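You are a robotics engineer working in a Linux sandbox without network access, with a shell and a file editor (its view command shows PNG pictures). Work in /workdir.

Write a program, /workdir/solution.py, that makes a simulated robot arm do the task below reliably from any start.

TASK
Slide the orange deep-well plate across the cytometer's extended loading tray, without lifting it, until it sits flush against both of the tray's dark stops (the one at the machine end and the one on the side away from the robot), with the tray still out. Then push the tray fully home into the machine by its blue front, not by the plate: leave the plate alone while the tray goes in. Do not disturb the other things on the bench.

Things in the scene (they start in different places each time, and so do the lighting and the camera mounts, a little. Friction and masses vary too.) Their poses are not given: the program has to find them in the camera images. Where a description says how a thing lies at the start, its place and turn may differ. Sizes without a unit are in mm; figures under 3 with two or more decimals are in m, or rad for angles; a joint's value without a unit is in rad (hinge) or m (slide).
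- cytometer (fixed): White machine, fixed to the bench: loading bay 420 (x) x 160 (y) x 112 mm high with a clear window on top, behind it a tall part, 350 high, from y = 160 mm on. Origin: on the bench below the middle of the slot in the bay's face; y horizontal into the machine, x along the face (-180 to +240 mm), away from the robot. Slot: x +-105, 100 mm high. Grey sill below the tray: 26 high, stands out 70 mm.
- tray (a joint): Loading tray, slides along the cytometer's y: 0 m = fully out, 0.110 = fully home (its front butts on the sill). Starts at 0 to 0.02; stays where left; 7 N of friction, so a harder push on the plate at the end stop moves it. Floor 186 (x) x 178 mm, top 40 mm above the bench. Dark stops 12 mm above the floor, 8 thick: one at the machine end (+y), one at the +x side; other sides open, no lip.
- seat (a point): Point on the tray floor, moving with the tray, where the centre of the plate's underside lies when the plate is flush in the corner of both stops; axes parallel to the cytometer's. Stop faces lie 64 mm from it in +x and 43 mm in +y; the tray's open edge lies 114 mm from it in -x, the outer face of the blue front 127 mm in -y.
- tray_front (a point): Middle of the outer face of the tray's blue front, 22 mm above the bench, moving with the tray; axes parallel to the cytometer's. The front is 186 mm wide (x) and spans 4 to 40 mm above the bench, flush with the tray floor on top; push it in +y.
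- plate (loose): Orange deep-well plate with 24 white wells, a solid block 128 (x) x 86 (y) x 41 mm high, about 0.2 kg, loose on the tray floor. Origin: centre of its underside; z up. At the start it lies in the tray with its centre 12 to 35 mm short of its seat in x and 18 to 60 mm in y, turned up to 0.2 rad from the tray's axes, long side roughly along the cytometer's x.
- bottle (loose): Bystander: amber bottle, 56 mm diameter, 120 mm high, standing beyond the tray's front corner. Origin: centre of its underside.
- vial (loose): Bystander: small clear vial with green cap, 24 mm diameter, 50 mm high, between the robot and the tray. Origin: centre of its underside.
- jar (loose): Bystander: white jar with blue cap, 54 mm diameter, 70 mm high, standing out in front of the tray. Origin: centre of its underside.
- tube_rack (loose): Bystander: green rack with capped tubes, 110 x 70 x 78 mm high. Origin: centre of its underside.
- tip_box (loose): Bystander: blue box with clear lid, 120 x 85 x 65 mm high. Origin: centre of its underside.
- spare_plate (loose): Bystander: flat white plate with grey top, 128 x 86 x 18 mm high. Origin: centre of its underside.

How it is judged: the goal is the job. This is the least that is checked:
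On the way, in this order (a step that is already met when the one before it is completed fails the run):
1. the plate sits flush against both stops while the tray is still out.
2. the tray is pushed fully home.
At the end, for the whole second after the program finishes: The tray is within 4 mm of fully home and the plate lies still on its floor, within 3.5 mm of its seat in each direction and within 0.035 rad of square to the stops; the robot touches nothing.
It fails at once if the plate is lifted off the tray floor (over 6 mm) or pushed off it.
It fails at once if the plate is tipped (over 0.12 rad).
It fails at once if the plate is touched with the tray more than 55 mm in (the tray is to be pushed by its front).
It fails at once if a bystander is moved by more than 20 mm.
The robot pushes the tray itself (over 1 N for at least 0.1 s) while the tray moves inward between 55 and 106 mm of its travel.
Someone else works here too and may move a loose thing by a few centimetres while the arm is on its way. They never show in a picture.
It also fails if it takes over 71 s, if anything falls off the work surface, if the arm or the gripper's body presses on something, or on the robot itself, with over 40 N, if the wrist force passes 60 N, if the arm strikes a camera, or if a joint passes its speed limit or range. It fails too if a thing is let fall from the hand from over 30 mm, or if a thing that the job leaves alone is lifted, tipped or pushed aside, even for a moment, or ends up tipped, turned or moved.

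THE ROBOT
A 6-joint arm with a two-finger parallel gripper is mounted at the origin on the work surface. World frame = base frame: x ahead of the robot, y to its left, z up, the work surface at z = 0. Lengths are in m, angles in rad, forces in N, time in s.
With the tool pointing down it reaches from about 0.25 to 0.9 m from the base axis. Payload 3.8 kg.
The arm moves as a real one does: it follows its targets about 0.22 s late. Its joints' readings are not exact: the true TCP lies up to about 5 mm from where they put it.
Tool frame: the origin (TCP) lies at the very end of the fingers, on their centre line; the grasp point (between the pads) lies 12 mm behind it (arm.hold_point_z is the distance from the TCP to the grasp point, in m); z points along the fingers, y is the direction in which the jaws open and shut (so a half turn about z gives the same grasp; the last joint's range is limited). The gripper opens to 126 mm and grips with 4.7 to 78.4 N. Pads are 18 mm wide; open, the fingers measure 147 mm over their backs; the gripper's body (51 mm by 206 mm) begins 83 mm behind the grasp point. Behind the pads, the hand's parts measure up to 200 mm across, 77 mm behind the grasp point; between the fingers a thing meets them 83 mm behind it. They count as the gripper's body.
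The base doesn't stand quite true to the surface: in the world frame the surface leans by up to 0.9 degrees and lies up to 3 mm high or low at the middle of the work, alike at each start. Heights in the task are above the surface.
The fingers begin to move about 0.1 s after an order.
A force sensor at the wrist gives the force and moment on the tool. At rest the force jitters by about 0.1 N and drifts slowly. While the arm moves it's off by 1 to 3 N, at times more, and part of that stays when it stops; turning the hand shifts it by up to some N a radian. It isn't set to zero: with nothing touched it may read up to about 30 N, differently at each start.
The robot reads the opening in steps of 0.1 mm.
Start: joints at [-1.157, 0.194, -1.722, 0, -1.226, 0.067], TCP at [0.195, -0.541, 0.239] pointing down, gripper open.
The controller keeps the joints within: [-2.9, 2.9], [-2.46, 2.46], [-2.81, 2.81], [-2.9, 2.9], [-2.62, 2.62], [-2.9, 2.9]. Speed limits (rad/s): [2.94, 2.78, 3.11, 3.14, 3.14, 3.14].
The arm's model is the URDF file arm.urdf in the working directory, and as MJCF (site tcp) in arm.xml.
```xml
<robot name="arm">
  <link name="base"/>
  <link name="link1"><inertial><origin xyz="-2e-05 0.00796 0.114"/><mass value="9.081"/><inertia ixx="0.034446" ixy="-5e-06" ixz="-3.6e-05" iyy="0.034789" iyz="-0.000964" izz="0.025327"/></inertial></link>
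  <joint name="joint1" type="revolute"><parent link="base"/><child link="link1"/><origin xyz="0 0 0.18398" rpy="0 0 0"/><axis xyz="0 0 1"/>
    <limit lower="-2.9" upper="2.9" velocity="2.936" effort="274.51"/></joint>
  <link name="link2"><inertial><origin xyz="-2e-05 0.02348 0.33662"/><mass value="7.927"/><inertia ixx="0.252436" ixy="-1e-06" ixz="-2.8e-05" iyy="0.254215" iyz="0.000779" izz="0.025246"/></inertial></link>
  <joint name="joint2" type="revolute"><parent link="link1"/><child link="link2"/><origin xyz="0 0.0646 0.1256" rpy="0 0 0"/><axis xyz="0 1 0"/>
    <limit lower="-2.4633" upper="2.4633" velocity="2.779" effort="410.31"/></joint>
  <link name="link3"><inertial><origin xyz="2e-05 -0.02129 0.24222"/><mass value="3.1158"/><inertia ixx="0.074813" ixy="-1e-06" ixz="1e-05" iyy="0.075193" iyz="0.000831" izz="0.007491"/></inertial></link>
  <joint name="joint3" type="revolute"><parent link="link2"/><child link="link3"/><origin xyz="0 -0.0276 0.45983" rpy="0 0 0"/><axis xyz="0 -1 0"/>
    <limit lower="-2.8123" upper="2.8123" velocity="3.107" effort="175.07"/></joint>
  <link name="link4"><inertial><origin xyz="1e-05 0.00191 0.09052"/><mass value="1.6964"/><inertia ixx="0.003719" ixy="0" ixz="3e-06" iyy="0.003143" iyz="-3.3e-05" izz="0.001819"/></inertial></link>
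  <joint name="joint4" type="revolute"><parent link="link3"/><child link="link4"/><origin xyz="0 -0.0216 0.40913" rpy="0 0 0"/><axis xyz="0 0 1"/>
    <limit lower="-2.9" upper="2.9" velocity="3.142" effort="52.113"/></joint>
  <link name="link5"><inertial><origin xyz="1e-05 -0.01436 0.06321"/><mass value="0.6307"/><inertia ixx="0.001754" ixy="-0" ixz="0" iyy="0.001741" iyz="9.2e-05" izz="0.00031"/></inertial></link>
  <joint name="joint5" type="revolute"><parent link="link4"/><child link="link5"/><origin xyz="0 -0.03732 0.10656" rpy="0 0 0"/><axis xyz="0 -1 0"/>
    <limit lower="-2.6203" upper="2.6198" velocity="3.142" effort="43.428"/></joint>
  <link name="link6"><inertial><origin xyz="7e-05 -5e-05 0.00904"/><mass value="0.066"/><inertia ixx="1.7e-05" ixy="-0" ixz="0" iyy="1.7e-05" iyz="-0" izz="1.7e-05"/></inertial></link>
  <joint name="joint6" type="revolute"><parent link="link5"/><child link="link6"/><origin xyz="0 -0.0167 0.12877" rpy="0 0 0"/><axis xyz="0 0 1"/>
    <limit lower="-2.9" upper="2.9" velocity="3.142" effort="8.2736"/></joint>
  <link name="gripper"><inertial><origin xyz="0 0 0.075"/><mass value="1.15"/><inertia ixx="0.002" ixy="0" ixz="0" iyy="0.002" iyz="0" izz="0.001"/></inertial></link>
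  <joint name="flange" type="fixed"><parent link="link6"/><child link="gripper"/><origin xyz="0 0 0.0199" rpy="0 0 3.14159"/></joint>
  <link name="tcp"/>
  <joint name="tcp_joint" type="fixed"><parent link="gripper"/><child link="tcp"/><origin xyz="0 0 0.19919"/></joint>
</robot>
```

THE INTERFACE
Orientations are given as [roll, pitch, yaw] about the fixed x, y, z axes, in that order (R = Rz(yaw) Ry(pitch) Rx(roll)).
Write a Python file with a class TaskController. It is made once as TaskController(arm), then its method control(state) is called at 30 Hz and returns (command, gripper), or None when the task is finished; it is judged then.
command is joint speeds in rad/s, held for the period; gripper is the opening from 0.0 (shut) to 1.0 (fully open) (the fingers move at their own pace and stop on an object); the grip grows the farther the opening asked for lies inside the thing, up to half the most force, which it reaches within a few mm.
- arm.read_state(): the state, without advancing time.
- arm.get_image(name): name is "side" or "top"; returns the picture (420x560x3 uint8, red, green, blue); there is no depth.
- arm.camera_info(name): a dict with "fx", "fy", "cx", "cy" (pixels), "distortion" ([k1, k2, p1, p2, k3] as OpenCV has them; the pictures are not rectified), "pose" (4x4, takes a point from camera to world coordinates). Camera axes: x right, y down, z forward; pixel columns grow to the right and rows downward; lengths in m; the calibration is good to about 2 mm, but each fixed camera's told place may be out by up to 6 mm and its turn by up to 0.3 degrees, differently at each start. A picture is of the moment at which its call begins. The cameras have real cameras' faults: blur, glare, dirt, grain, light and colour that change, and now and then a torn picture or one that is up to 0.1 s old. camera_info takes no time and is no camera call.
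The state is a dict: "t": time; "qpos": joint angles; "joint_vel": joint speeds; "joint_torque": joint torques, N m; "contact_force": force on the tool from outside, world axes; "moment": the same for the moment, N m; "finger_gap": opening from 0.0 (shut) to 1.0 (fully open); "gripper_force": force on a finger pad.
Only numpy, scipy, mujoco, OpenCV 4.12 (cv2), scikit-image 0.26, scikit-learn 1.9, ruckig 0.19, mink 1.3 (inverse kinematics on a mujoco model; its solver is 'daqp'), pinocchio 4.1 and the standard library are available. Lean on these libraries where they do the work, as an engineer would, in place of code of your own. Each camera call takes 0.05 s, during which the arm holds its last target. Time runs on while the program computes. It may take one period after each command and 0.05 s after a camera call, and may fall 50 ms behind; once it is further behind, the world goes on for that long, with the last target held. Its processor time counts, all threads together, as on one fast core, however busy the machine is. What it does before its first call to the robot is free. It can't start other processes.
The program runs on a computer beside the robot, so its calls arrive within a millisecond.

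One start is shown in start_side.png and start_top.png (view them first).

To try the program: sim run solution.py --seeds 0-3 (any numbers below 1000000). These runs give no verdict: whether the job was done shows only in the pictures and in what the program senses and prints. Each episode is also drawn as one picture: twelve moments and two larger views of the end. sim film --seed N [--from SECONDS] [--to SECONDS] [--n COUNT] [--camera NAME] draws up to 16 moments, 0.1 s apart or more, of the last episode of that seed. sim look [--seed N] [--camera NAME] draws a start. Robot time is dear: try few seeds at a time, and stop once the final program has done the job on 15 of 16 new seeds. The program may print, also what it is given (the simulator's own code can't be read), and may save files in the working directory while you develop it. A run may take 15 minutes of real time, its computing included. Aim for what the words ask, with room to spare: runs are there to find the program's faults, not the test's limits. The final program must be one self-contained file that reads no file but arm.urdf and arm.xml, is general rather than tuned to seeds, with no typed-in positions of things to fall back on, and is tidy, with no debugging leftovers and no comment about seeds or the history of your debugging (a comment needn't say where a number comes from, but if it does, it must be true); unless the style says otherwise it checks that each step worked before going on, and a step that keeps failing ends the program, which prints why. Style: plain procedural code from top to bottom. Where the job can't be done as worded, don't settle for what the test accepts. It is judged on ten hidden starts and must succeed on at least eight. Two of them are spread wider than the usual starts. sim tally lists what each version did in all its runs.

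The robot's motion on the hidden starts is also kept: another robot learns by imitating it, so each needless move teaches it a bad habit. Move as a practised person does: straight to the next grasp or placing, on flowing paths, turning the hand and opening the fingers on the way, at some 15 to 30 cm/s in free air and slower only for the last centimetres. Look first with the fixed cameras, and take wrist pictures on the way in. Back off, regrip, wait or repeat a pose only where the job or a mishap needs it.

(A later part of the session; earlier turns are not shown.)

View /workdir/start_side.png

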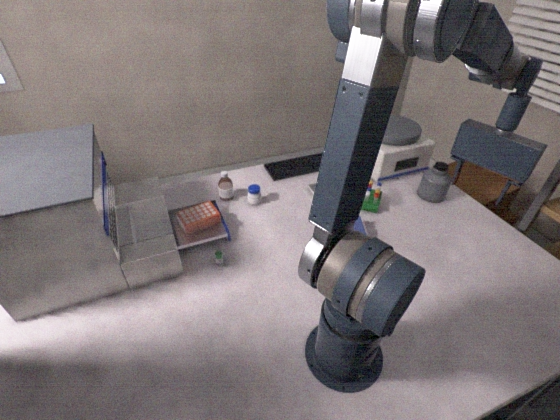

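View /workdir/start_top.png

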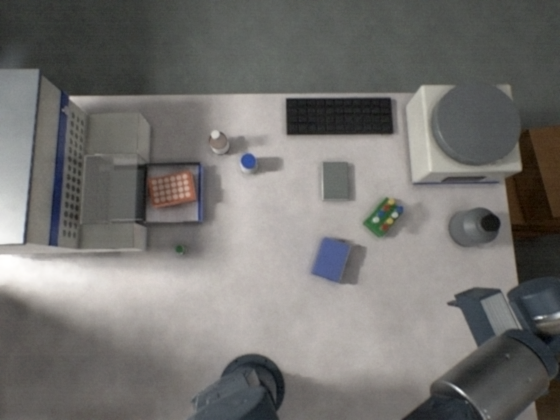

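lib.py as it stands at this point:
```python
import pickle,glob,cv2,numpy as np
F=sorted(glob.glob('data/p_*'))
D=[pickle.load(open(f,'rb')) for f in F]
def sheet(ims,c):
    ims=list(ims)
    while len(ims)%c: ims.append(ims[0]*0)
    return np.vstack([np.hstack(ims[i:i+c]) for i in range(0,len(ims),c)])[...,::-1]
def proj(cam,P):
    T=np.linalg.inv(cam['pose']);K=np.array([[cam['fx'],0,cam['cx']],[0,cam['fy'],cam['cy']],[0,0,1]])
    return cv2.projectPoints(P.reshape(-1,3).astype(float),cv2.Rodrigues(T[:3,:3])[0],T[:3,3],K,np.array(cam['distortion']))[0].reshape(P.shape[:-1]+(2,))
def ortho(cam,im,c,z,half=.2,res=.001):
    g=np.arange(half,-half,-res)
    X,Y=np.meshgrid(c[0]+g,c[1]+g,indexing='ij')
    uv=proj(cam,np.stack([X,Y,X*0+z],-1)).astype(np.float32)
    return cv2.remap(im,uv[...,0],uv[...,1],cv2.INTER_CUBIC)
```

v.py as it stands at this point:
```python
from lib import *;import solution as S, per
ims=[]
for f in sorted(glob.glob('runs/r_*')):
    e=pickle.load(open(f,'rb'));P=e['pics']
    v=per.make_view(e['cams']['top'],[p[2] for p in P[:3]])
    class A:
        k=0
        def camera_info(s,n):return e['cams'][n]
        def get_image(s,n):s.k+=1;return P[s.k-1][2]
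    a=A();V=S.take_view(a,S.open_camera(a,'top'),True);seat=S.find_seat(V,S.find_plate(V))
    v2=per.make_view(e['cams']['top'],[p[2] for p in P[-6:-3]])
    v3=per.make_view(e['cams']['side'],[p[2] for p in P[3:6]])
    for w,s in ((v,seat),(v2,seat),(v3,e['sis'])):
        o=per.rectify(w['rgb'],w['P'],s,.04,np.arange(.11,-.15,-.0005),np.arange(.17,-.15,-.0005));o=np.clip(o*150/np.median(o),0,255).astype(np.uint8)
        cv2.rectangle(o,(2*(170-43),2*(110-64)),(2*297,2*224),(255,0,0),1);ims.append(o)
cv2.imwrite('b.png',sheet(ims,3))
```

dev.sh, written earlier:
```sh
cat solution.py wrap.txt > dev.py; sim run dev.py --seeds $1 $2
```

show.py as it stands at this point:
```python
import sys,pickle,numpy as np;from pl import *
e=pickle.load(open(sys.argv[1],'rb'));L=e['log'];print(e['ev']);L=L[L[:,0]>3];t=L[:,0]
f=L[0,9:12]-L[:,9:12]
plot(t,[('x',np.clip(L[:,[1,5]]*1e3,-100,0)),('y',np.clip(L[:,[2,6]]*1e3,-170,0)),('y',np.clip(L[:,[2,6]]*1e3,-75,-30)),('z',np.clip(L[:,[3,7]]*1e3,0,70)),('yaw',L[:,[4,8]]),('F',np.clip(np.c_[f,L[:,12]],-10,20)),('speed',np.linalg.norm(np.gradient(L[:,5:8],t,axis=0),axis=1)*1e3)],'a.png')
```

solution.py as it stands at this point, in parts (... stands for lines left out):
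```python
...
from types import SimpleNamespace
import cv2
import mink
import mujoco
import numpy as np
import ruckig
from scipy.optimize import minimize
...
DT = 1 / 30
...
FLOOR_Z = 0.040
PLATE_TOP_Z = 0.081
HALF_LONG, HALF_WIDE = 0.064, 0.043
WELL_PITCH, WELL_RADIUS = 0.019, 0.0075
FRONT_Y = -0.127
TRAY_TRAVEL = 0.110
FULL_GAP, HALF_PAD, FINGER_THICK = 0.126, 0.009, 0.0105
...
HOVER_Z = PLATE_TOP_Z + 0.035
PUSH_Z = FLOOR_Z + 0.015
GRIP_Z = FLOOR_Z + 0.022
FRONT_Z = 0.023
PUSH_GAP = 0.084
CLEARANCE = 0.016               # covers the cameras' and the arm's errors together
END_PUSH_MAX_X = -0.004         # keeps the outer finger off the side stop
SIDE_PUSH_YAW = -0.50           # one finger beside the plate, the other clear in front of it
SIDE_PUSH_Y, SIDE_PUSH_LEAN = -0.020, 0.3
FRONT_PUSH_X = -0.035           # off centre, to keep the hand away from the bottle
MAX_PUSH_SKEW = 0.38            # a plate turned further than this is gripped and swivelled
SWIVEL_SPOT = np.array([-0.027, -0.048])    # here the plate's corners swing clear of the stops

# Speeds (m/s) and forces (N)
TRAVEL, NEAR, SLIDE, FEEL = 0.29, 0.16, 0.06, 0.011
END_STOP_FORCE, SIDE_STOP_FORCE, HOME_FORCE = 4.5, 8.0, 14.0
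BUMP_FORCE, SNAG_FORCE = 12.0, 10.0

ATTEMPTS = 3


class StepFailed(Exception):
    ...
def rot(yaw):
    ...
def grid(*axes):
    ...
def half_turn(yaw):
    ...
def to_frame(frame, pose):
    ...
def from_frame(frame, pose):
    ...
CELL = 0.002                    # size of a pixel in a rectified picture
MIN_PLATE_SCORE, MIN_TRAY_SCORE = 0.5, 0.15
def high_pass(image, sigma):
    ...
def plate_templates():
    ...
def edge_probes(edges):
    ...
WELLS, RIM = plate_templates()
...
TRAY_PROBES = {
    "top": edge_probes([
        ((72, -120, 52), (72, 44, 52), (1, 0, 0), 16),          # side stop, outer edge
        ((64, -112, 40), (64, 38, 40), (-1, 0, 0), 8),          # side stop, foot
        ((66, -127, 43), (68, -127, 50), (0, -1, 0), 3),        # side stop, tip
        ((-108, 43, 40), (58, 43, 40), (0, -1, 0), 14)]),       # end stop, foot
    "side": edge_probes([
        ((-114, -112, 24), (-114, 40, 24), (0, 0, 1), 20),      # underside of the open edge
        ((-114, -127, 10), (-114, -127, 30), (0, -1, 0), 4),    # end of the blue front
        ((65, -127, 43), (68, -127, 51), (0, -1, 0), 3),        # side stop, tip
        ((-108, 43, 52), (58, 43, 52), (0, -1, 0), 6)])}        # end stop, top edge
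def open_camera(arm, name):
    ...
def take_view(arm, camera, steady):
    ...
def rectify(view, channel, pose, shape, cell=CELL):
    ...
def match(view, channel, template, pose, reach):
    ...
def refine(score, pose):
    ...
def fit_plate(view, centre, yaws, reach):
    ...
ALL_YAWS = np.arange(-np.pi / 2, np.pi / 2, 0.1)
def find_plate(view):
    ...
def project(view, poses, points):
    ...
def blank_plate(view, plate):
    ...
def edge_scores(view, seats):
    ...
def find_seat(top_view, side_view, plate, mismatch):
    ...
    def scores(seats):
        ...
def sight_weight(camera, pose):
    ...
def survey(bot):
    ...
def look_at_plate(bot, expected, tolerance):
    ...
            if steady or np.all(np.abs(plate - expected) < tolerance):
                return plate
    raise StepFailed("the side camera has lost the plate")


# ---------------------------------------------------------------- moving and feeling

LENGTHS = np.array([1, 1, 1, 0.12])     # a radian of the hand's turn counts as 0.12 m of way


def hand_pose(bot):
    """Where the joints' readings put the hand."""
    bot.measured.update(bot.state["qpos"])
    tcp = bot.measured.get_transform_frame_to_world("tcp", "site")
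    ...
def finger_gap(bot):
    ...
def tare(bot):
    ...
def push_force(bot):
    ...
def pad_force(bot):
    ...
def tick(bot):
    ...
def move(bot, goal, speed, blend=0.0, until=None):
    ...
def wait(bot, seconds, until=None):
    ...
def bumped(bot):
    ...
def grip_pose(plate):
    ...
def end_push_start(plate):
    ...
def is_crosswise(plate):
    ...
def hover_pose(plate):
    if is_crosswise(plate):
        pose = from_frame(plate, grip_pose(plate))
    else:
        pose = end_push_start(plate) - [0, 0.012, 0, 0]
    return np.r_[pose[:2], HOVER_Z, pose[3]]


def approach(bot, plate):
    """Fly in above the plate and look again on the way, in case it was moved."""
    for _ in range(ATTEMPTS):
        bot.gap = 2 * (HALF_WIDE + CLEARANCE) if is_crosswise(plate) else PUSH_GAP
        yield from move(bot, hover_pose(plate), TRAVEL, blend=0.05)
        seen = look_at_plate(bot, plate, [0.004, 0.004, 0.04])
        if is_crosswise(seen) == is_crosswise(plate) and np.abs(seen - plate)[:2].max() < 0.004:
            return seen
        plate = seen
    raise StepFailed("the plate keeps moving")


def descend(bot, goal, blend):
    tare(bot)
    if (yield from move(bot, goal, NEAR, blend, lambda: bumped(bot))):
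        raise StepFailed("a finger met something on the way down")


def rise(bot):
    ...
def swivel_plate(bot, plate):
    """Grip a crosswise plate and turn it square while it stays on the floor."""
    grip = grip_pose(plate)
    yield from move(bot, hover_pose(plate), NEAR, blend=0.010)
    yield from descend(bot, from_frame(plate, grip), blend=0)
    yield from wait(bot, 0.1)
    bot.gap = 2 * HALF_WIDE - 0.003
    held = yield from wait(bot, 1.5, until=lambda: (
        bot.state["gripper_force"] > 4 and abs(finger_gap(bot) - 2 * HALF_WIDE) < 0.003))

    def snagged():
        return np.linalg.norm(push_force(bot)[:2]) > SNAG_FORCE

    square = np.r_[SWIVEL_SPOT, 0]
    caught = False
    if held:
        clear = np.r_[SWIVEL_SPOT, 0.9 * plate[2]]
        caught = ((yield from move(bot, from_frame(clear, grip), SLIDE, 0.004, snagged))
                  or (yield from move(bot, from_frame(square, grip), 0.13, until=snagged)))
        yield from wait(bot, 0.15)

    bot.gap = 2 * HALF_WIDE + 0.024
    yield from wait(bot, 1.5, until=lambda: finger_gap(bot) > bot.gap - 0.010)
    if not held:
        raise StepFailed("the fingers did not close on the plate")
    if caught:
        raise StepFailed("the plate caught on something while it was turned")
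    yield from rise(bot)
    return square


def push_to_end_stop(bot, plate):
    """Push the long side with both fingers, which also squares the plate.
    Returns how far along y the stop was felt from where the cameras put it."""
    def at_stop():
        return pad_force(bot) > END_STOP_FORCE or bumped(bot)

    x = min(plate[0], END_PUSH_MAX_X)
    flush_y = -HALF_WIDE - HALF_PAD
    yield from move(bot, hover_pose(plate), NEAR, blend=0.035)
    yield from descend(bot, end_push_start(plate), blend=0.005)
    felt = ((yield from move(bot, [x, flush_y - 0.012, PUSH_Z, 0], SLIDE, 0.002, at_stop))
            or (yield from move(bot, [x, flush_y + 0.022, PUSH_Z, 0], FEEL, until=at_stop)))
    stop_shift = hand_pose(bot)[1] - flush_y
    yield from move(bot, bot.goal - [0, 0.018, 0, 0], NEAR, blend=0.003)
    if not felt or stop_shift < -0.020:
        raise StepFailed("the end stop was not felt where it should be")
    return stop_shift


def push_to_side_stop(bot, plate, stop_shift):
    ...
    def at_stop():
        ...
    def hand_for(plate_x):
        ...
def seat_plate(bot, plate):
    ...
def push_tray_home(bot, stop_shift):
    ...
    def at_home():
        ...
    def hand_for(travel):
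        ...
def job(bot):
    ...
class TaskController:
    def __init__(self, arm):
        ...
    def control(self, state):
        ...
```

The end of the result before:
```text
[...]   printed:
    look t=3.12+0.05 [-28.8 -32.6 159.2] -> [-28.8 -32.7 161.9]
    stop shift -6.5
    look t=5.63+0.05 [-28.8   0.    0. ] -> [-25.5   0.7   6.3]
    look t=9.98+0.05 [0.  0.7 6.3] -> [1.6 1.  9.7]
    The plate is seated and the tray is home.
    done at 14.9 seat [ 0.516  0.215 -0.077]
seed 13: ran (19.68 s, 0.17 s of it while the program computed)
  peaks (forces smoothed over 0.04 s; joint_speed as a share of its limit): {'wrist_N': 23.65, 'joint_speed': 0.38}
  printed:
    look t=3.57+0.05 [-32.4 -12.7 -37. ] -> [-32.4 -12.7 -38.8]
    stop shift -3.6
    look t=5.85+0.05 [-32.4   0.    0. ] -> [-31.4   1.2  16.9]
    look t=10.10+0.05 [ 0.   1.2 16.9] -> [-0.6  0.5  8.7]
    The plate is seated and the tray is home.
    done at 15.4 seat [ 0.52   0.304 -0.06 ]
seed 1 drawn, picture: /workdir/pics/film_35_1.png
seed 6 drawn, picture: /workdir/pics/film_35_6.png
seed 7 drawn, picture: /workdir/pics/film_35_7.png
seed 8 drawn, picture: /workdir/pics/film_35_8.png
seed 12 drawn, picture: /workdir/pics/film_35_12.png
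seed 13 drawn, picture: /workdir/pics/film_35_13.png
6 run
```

```bash
cd /workdir; sed -i "s/('z',np.clip(L\[:,\[3,7\]\]\*1e3,0,70))/('z',np.clip(L[:,[3,7]]*1e3,0,125))/; s/-10,20))/-40,40)),('gap',L[:,13]*1e3)/" show.py; python show.py runs/r_0.504_0.231.pkl; sim film --seed 7 --from 3.6 --to 15 --n 16 --camera side
```

View /workdir/a.png

```text
[(0.0, 'approach'), (3.45, 'swivel_plate'), (7.2667, 'approach'), (8.0333, 'push_to_end_stop'), (11.05, 'push_to_side_stop'), (15.5667, 'push_tray_home')]
picture: /workdir/pics/part_0_7.png
```

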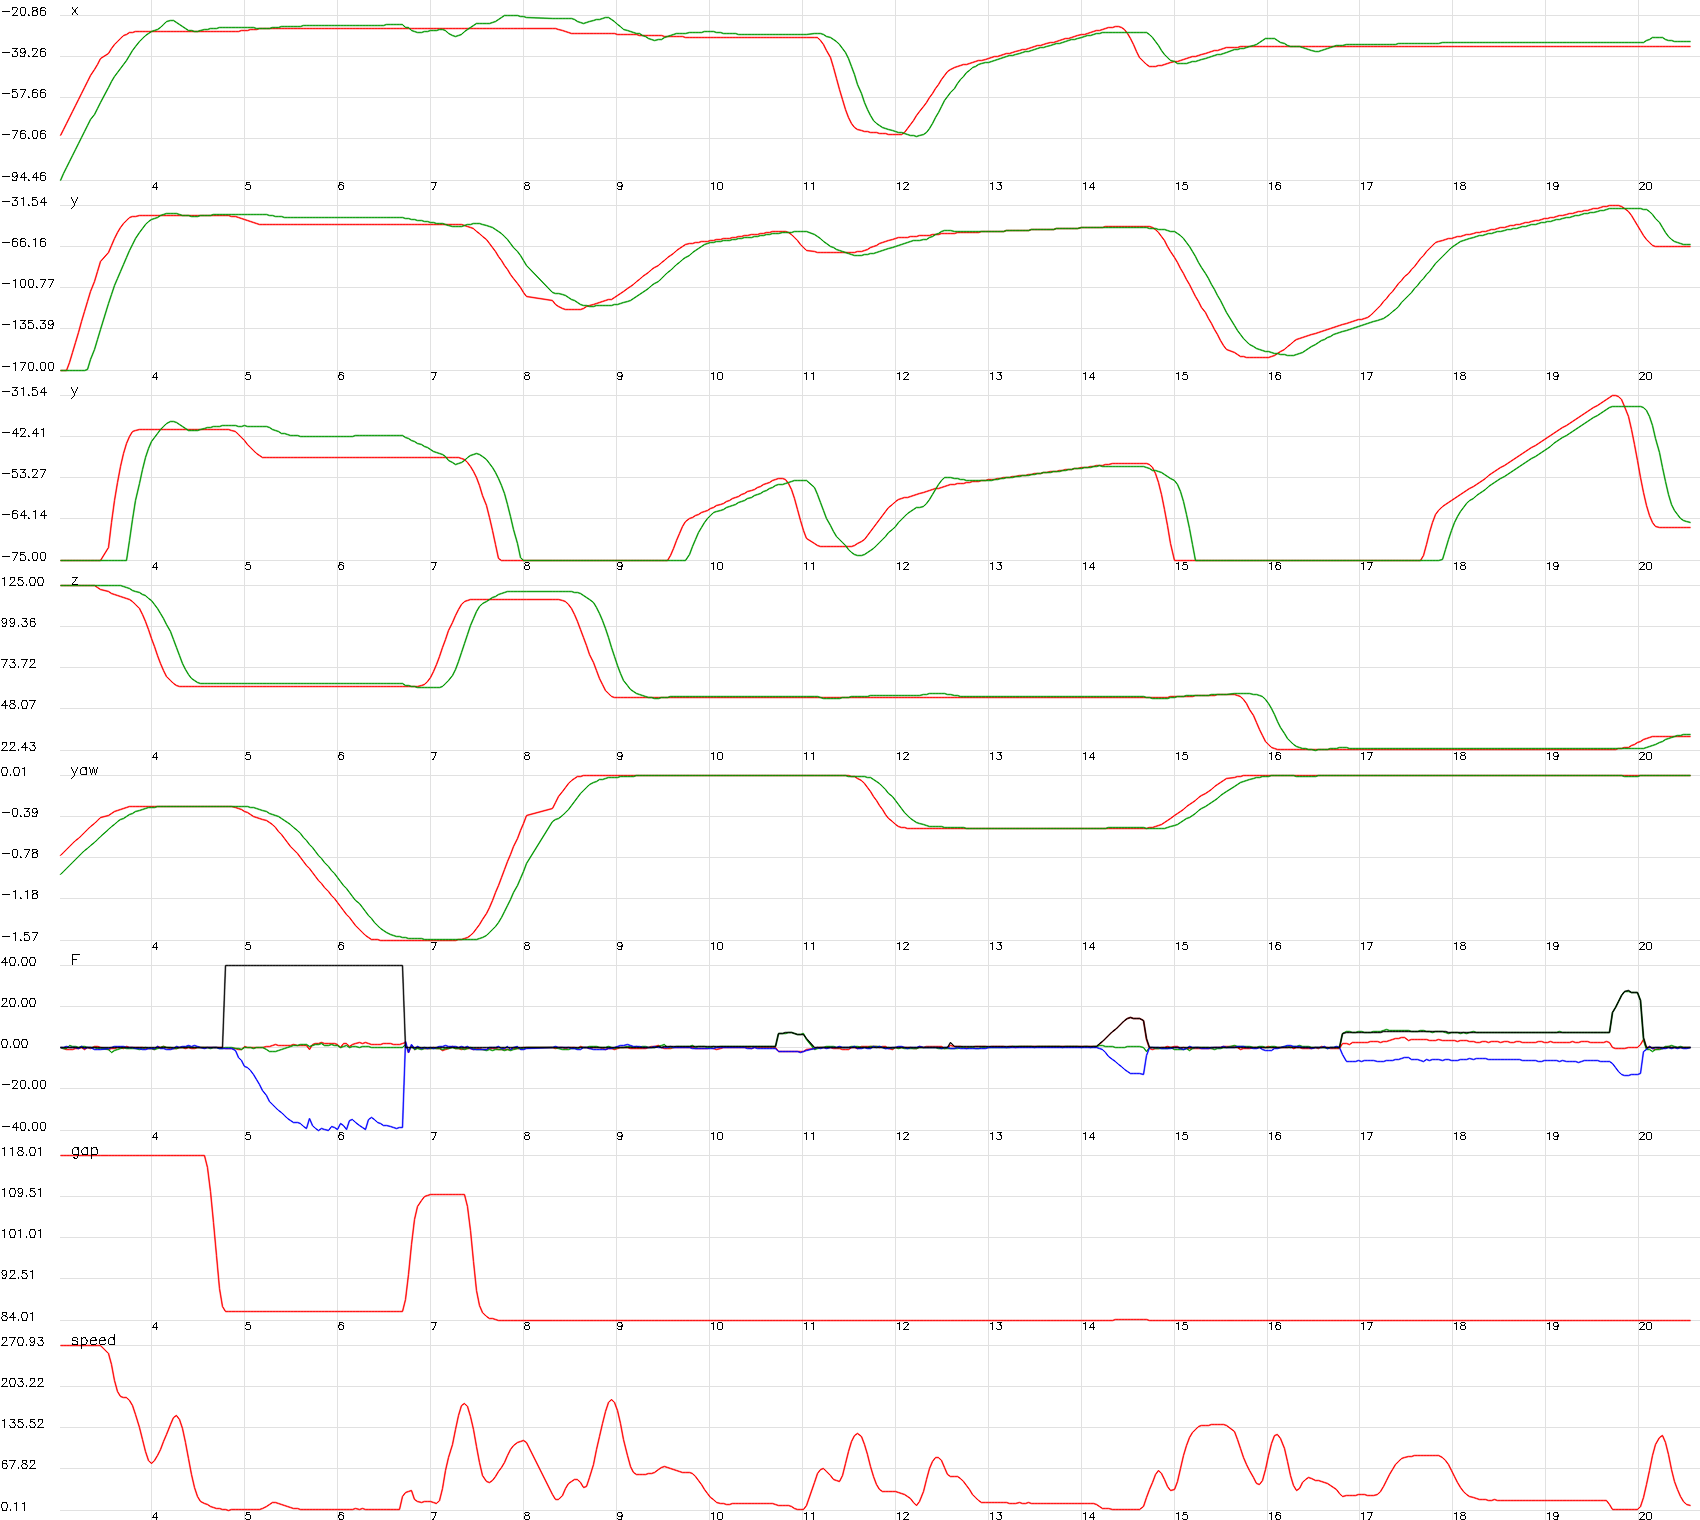

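```bash
cd /workdir; python - <<'E'
s=open('solution.py').read()
a=s.index('def approach');b=s.index('def descend')
s=s[:a]+'''def approach(bot, plate):
    """Fly in above the plate and look again at the last moment, in case it was moved."""
    yield from move(bot, hover_pose(plate), TRAVEL, blend=0.030)
    plate = look_at_plate(bot, plate, [0.010, 0.010, 0.08])
    bot.gap = 2 * (HALF_WIDE + CLEARANCE) if is_crosswise(plate) else PUSH_GAP
    yield from move(bot, hover_pose(plate), NEAR, blend=0.010 if is_crosswise(plate) else 0.025)
    return plate


'''+s[b:]
s=s.replace("    yield from move(bot, hover_pose(plate), NEAR, blend=0.010)\n","")
s=s.replace("    yield from move(bot, hover_pose(plate), NEAR, blend=0.035)\n","")
s=s.replace('''    bot.gap = 2 * HALF_WIDE - 0.003
''','''
    # A light grip lets the pads slip up or down, so the plate is not pressed into the floor.
    bot.gap = 2 * HALF_WIDE - 0.0005
''').replace('bot.state["gripper_force"] > 4 and','pad_force(bot) > 3 and')
s=s.replace("[-0.027, -0.048]","[-0.028, -0.053]")
s=s.replace("0.12])     # a radian of the hand's turn counts as 0.12 m","0.15])     # a radian of the hand's turn counts as 0.15 m").replace("= 0.29, 0.16","= 0.31, 0.17").replace("grip), 0.13, until","grip), NEAR, until")
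open('solution.py','w').write(s)
E
cat > ev.py <<'E'
from lib import *;import solution as S, per, sys
np.set_printoptions(precision=1,suppress=True,linewidth=150)
ims=[]
for f in sorted(glob.glob('runs/r_*')):
    e=pickle.load(open(f,'rb'));P=e['pics'];L=e['log']
    v1=per.make_view(e['cams']['top'],[p[2] for p in P[:3]]);v2=per.make_view(e['cams']['top'],[p[2] for p in P[-6:-3]])
    o=[per.rectify(w['rgb'],w['P'],e['seat'],.04,np.arange(.23,-.24,-.001),np.arange(.18,-.36,-.001)) for w in (v1,v2)]
    o=[np.clip(x*150/np.median(x),0,255).astype(np.uint8) for x in o];cv2.putText(o[0],f[7:-4],(5,20),0,.6,(255,0,0),2);ims+=o
    ev=dict((n,t) for t,n in e['ev']);t=L[:,0];F=L[0,9:12]-L[:,9:12]
    k1=(t>=ev['push_to_end_stop'])&(t<ev['push_to_side_stop']);k2=(t>=ev['push_to_side_stop'])&(t<ev.get('push_tray_home',99));k3=t>ev.get('push_tray_home',0)
    y=L[k1&(L[:,12]>4),6];y3=L[k3&(L[:,12]>4),6]
    print(f,'slide N %.2f'%np.median(L[k1&(L[:,12]>.1)&(L[:,12]<4),12]),'creep %.1f'%(np.ptp(y)*1e3),'endN %.1f'%L[k1,12].max(),'side',abs(F[k2]).max(0),'tray travel %.0f'%(np.ptp(y3)*1e3 if len(y3) else 0),'swivel',abs(F[t<ev['push_to_end_stop']]).max(0),L[t<ev['push_to_end_stop'],12].max().round(1),'minz %.0f'%(L[k1|k2,7].min()*1e3))
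cv2.imwrite('b.png',cv2.resize(sheet(ims,4),None,fx=.8,fy=.8,interpolation=cv2.INTER_AREA))
E
rm runs/*; bash dev.sh 7,14-20 | grep -v drawn; python ev.py
```

View /workdir/b.png

```text
seed 7: ran (24.93 s, 0.07 s of it while the program computed)
  peaks (forces smoothed over 0.04 s; joint_speed as a share of its limit): {'wrist_N': 34.35, 'joint_speed': 0.67}
  printed:
    look t=3.37+0.05 [ -28.4  -40.5 1296.2] -> [ -28.   -40.6 1284.5]
    look t=8.22+0.05 [-28. -53.   0.] -> [-32.9 -45.7  40.8]
    stop shift -3.2
    look t=11.03+0.05 [-32.9   0.    0. ] -> [-29.2  -0.6  -9.7]
    look t=15.65+0.05 [ 0.  -0.6 -9.7] -> [ 0.1 -0.1 -0.2]
    The plate is seated and the tray is home.
    done at 20.7 seat [ 0.504  0.231 -0.063]
seed 14: ran (19.46 s, 0.38 s of it while the program computed)
  peaks (forces smoothed over 0.04 s; joint_speed as a share of its limit): {'wrist_N': 27.13, 'joint_speed': 0.34}
  printed:
    look t=3.48+0.05 [-22.7 -36.6  -9.6] -> [-22.6 -36.6 -12.3]
    stop shift -5.4
    look t=5.99+0.05 [-22.6   0.    0. ] -> [-21.8   0.8  -6. ]
    look t=10.54+0.05 [ 0.   0.8 -6. ] -> [0.4 1.1 1.4]
    The plate is seated and the tray is home.
    done at 15.2 seat [0.535 0.176 0.087]
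seed 15: ran (19.9 s, 0.17 s of it while the program computed)
  peaks (forces smoothed over 0.04 s; joint_speed as a share of its limit): {'wrist_N': 24.54, 'joint_speed': 0.34}
  printed:
    look t=3.47+0.05 [-31.8 -36.3 -12.9] -> [-32.  -36.4 -13.7]
    stop shift -3.7
    look t=6.12+0.20 [-32.   0.   0.] -> [-29.2   1.5   9.9]
    look t=10.95+0.05 [0.  1.5 9.9] -> [0.5 0.6 3.6]
    The plate is seated and the tray is home.
    done at 15.6 seat [ 0.552  0.278 -0.112]
seed 16: ran (20.16 s, 0.14 s of it while the program computed)
  peaks (forces smoothed over 0.04 s; joint_speed as a share of its limit): {'wrist_N': 25.59, 'joint_speed': 0.35}
  printed:
    look t=3.41+0.05 [ -33.9  -33.6 -177. ] -> [ -34.   -33.6 -173.6]
    stop shift 2.4
    look t=6.69+0.05 [-34.   0.   0.] -> [-37.4   1.3  17.7]
    look t=11.28+0.05 [ 0.   1.3 17.7] -> [ 1.4  1.3 11. ]
    The plate is seated and the tray is home.
    done at 15.9 seat [ 0.479  0.298 -0.042]
seed 17: ran (20.71 s, 0.12 s of it while the program computed)
  peaks (forces smoothed over 0.04 s; joint_speed as a share of its limit): {'wrist_N': 24.0, 'joint_speed': 0.34}
  printed:
    look t=3.36+0.05 [-34.3 -63.  121.6] -> [-34.2 -62.9 116.2]
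    stop shift -5.8
    look t=6.38+0.05 [-34.2   0.    0. ] -> [-32.   -0.   -0.2]
    look t=11.22+0.05 [ 0.  -0.  -0.2] -> [0.4 0.1 1.3]
    The plate is seated and the tray is home.
    done at 16.4 seat [ 0.636  0.224 -0.032]
seed 18: ran (18.79 s, 0.07 s of it while the program computed)
  peaks (forces smoothed over 0.04 s; joint_speed as a share of its limit): {'wrist_N': 30.13, 'joint_speed': 0.44}
  printed:
    look t=3.04+0.05 [-31.2 -61.1  77.4] -> [-31.2 -61.2  71.6]
    stop shift -5.9
    look t=5.96+0.05 [-31.2   0.    0. ] -> [-28.1  -1.4 -14.4]
    look t=10.41+0.05 [  0.   -1.4 -14.4] -> [ 0.6 -0.7 -4.1]
    The plate is seated and the tray is home.
    done at 14.6 seat [ 0.454  0.214 -0.099]
seed 19: ran (18.97 s, 0.12 s of it while the program computed)
  peaks (forces smoothed over 0.04 s; joint_speed as a share of its limit): {'wrist_N': 24.57, 'joint_speed': 0.34}
  printed:
    look t=3.58+0.05 [-18.7 -30.6 -71.7] -> [-18.7 -30.7 -76.1]
    stop shift -8.0
    look t=5.83+0.05 [-18.7   0.    0. ] -> [-16.6   0.2   7.4]
    look t=9.68+0.05 [0.  0.2 7.4] -> [ 0.7 -0.2  3.5]
    The plate is seated and the tray is home.
    done at 14.7 seat [ 0.659  0.276 -0.103]
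seed 20: ran (20.34 s, 0.19 s of it while the program computed)
  peaks (forces smoothed over 0.04 s; joint_speed as a share of its limit): {'wrist_N': 25.33, 'joint_speed': 0.34}
  printed:
    look t=3.39+0.05 [-34.  -46.   77.5] -> [-33.9 -46.1  73.8]
    stop shift 0.9
    look t=6.71+0.05 [-33.9   0.    0. ] -> [-31.9   1.3  -1.5]
    look t=11.09+0.05 [ 0.   1.3 -1.5] -> [ 0.6  1.3 -1.8]
    The plate is seated and the tray is home.
    done at 16.0 seat [0.625 0.19  0.008]
8 run
runs/r_0.454_0.214.pkl slide N 0.43 creep 1.3 endN 7.1 side [14.5  1.7 13.2] tray travel 89 swivel [1.8 1.6 1.3] 0.0 minz 55
runs/r_0.479_0.298.pkl slide N 0.42 creep 1.0 endN 7.1 side [14.   3.9 11.3] tray travel 97 swivel [1.8 2.  1.2] 0.0 minz 54
runs/r_0.504_0.231.pkl slide N 0.36 creep 1.2 endN 7.1 side [15.4  4.5 12.8] tray travel 103 swivel [ 2.5  5.6 34.2] 34.7 minz 54
runs/r_0.535_0.176.pkl slide N 0.37 creep 1.7 endN 7.2 side [12.2  7.  12.3] tray travel 96 swivel [1.3 1.4 1.1] 0.0 minz 54
runs/r_0.552_0.278.pkl slide N 0.36 creep 1.2 endN 7.2 side [15.3  6.8 12.2] tray travel 98 swivel [1.8 1.5 1.1] 0.0 minz 54
runs/r_0.625_0.190.pkl slide N 0.56 creep 1.1 endN 7.2 side [13.1  8.6 11.4] tray travel 101 swivel [1.5 2.4 1.1] 0.0 minz 53
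runs/r_0.636_0.224.pkl slide N 0.58 creep 1.2 endN 7.2 side [14.2  6.6 11.9] tray travel 105 swivel [1.5 1.7 1.1] 0.0 minz 53
runs/r_0.659_0.276.pkl slide N 0.52 creep 1.0 endN 7.5 side [14.6  6.9 11.4] tray travel 102 swivel [1.4 1.3 1.3] 0.0 minz 53
```

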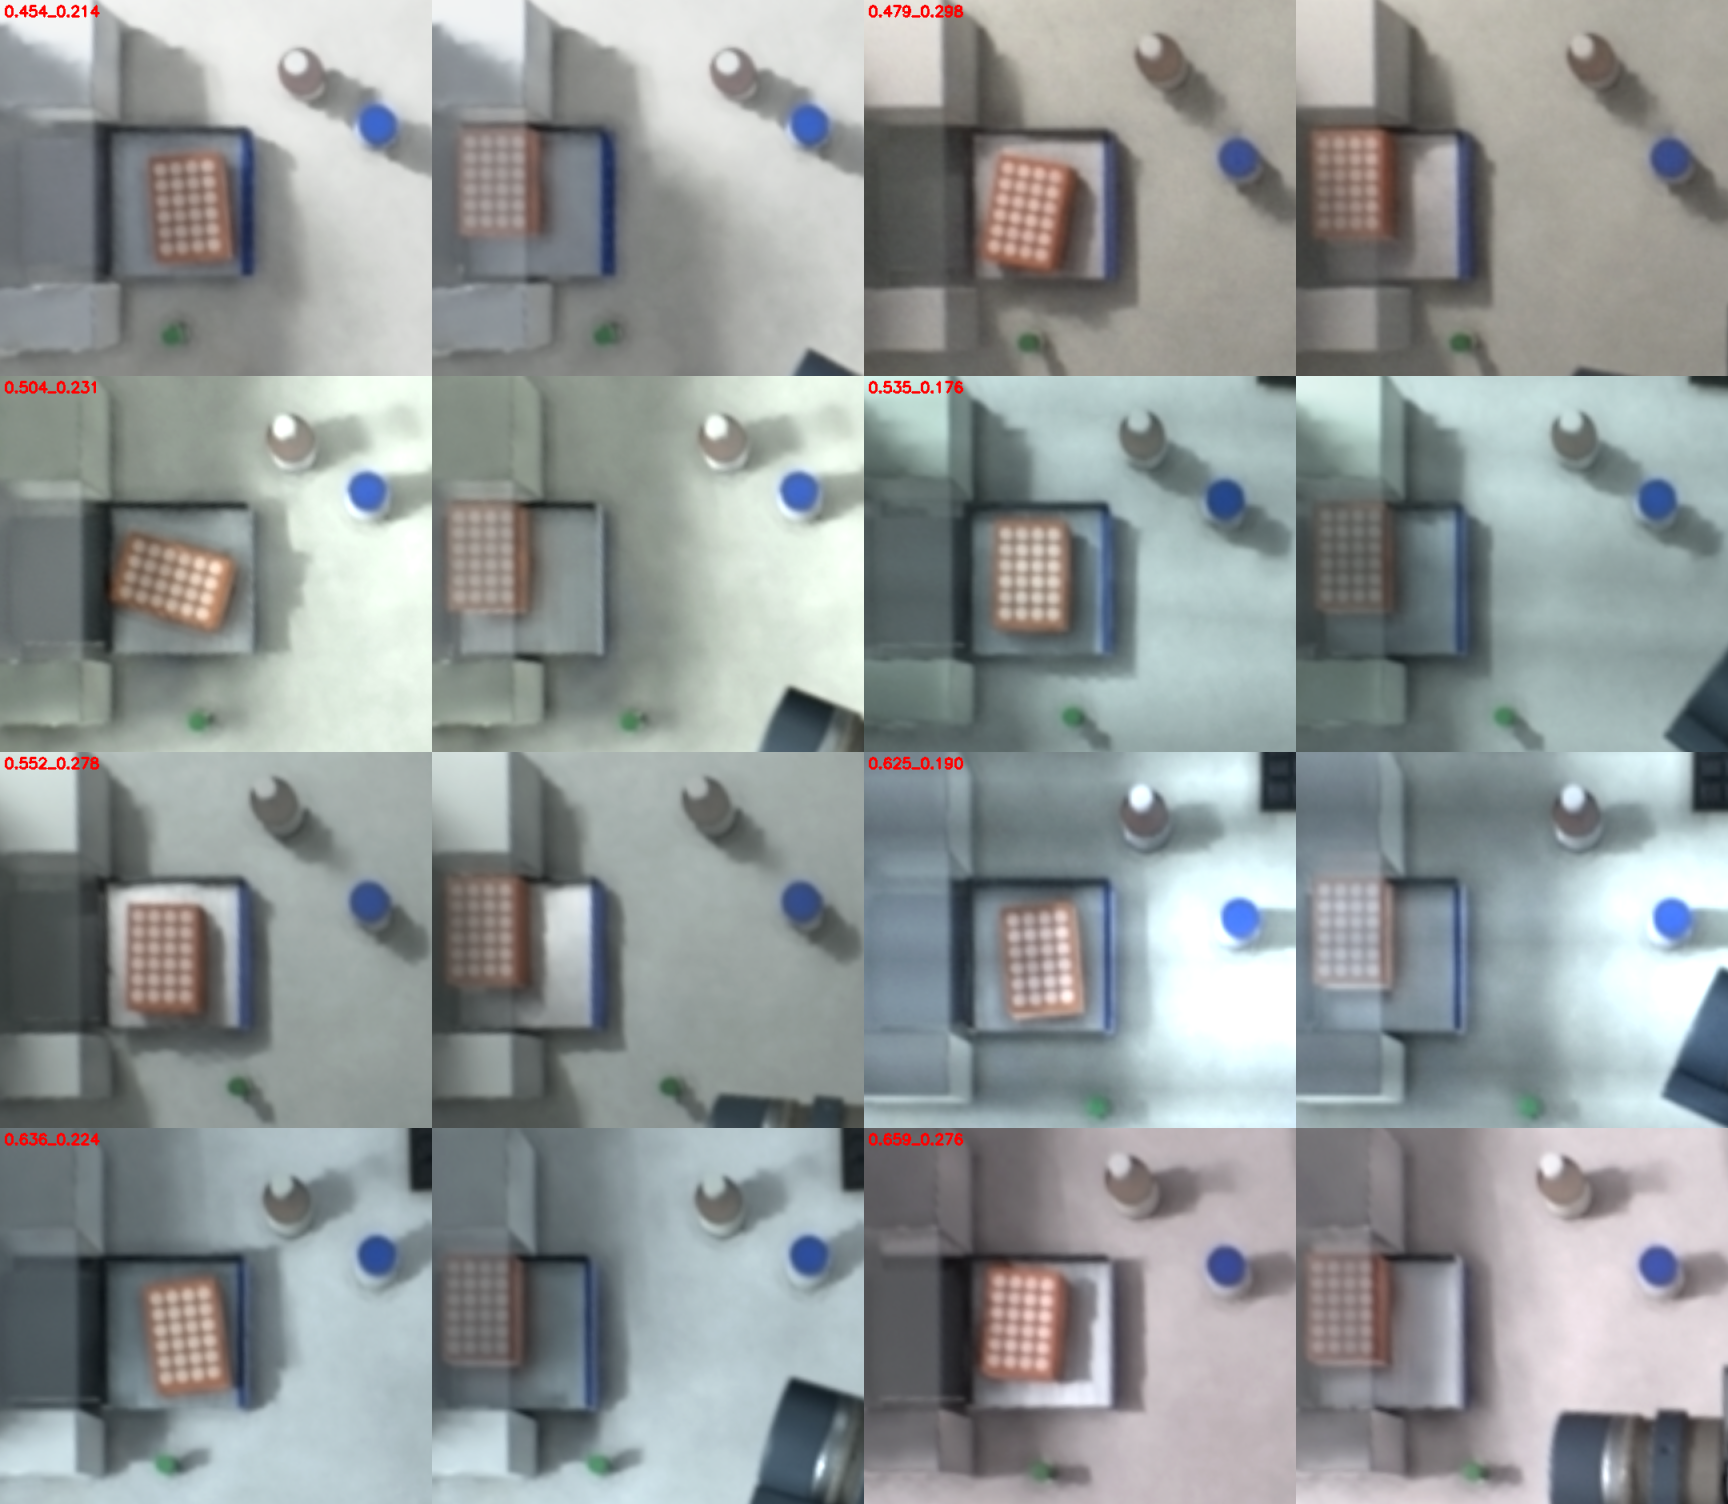

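```bash
cd /workdir; cat > v.py <<'E'
from lib import *;import solution as S
_r=S.refine;sc=[]
def r(f,p):
    o=_r(f,p);sc.append(round(float(o[1]),2));return o
S.refine=r;ims=[]
for f in sorted(glob.glob('runs/r_*')):
    e=pickle.load(open(f,'rb'));P=e['pics'][6:-6];sc.clear();L=e['log'];ev=dict((n,t) for t,n in e['ev'])
    for k,(t,n,im) in enumerate(P):
        class A:
            def camera_info(s,n):return e['cams'][n]
            def get_image(s,n):return im
        a=A();V=S.take_view(a,S.open_camera(a,'side'),False);S.fit_plate(V,e['sis'][:2]-.02,S.ALL_YAWS,32)
        uv=proj(e['cams'][n],np.array([[*e['sis'][:2]-.02,.08]]))[0].astype(int)
        o=cv2.resize(im[uv[1]-50:uv[1]+40,uv[0]-45:uv[0]+45],None,fx=3,fy=3,interpolation=cv2.INTER_CUBIC);cv2.putText(o,'%s %.1f %.2f'%(f[7:12],t,sc[-1]),(5,20),0,.6,(255,0,0),2);ims.append(o)
    k=(L[:,0]>ev['push_to_side_stop'])&(L[:,0]<ev['push_tray_home'])&(L[:,12]>3)
    print(f,sc,'x contact',(L[k,5][0]+(S.rot(-.5)@[-.042,.009])[0]+.064)*1e3)
cv2.imwrite('a.png',sheet(ims,7))
E
python v.py
```

View /workdir/a.png

```text
runs/r_0.454_0.214.pkl [0.88, 0.77, 0.88] x contact 1.0438753144606516
runs/r_0.479_0.298.pkl [0.86, 0.65, 0.78] x contact 1.0104602352724728
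runs/r_0.504_0.231.pkl [0.71, 0.78, 0.75, 0.82] x contact 2.6877814702795795
runs/r_0.535_0.176.pkl [0.84, 0.82, 0.82] x contact 2.790455823676208
runs/r_0.552_0.278.pkl [0.83, 0.49, 0.51, 0.61, 0.71, 0.77] x contact 3.472734849908732
runs/r_0.625_0.190.pkl [0.82, 0.82, 0.79] x contact -0.709909408856152
runs/r_0.636_0.224.pkl [0.8, 0.74, 0.76] x contact 4.208635716380929
runs/r_0.659_0.276.pkl [0.79, 0.61, 0.77] x contact -3.3650771995853286
```

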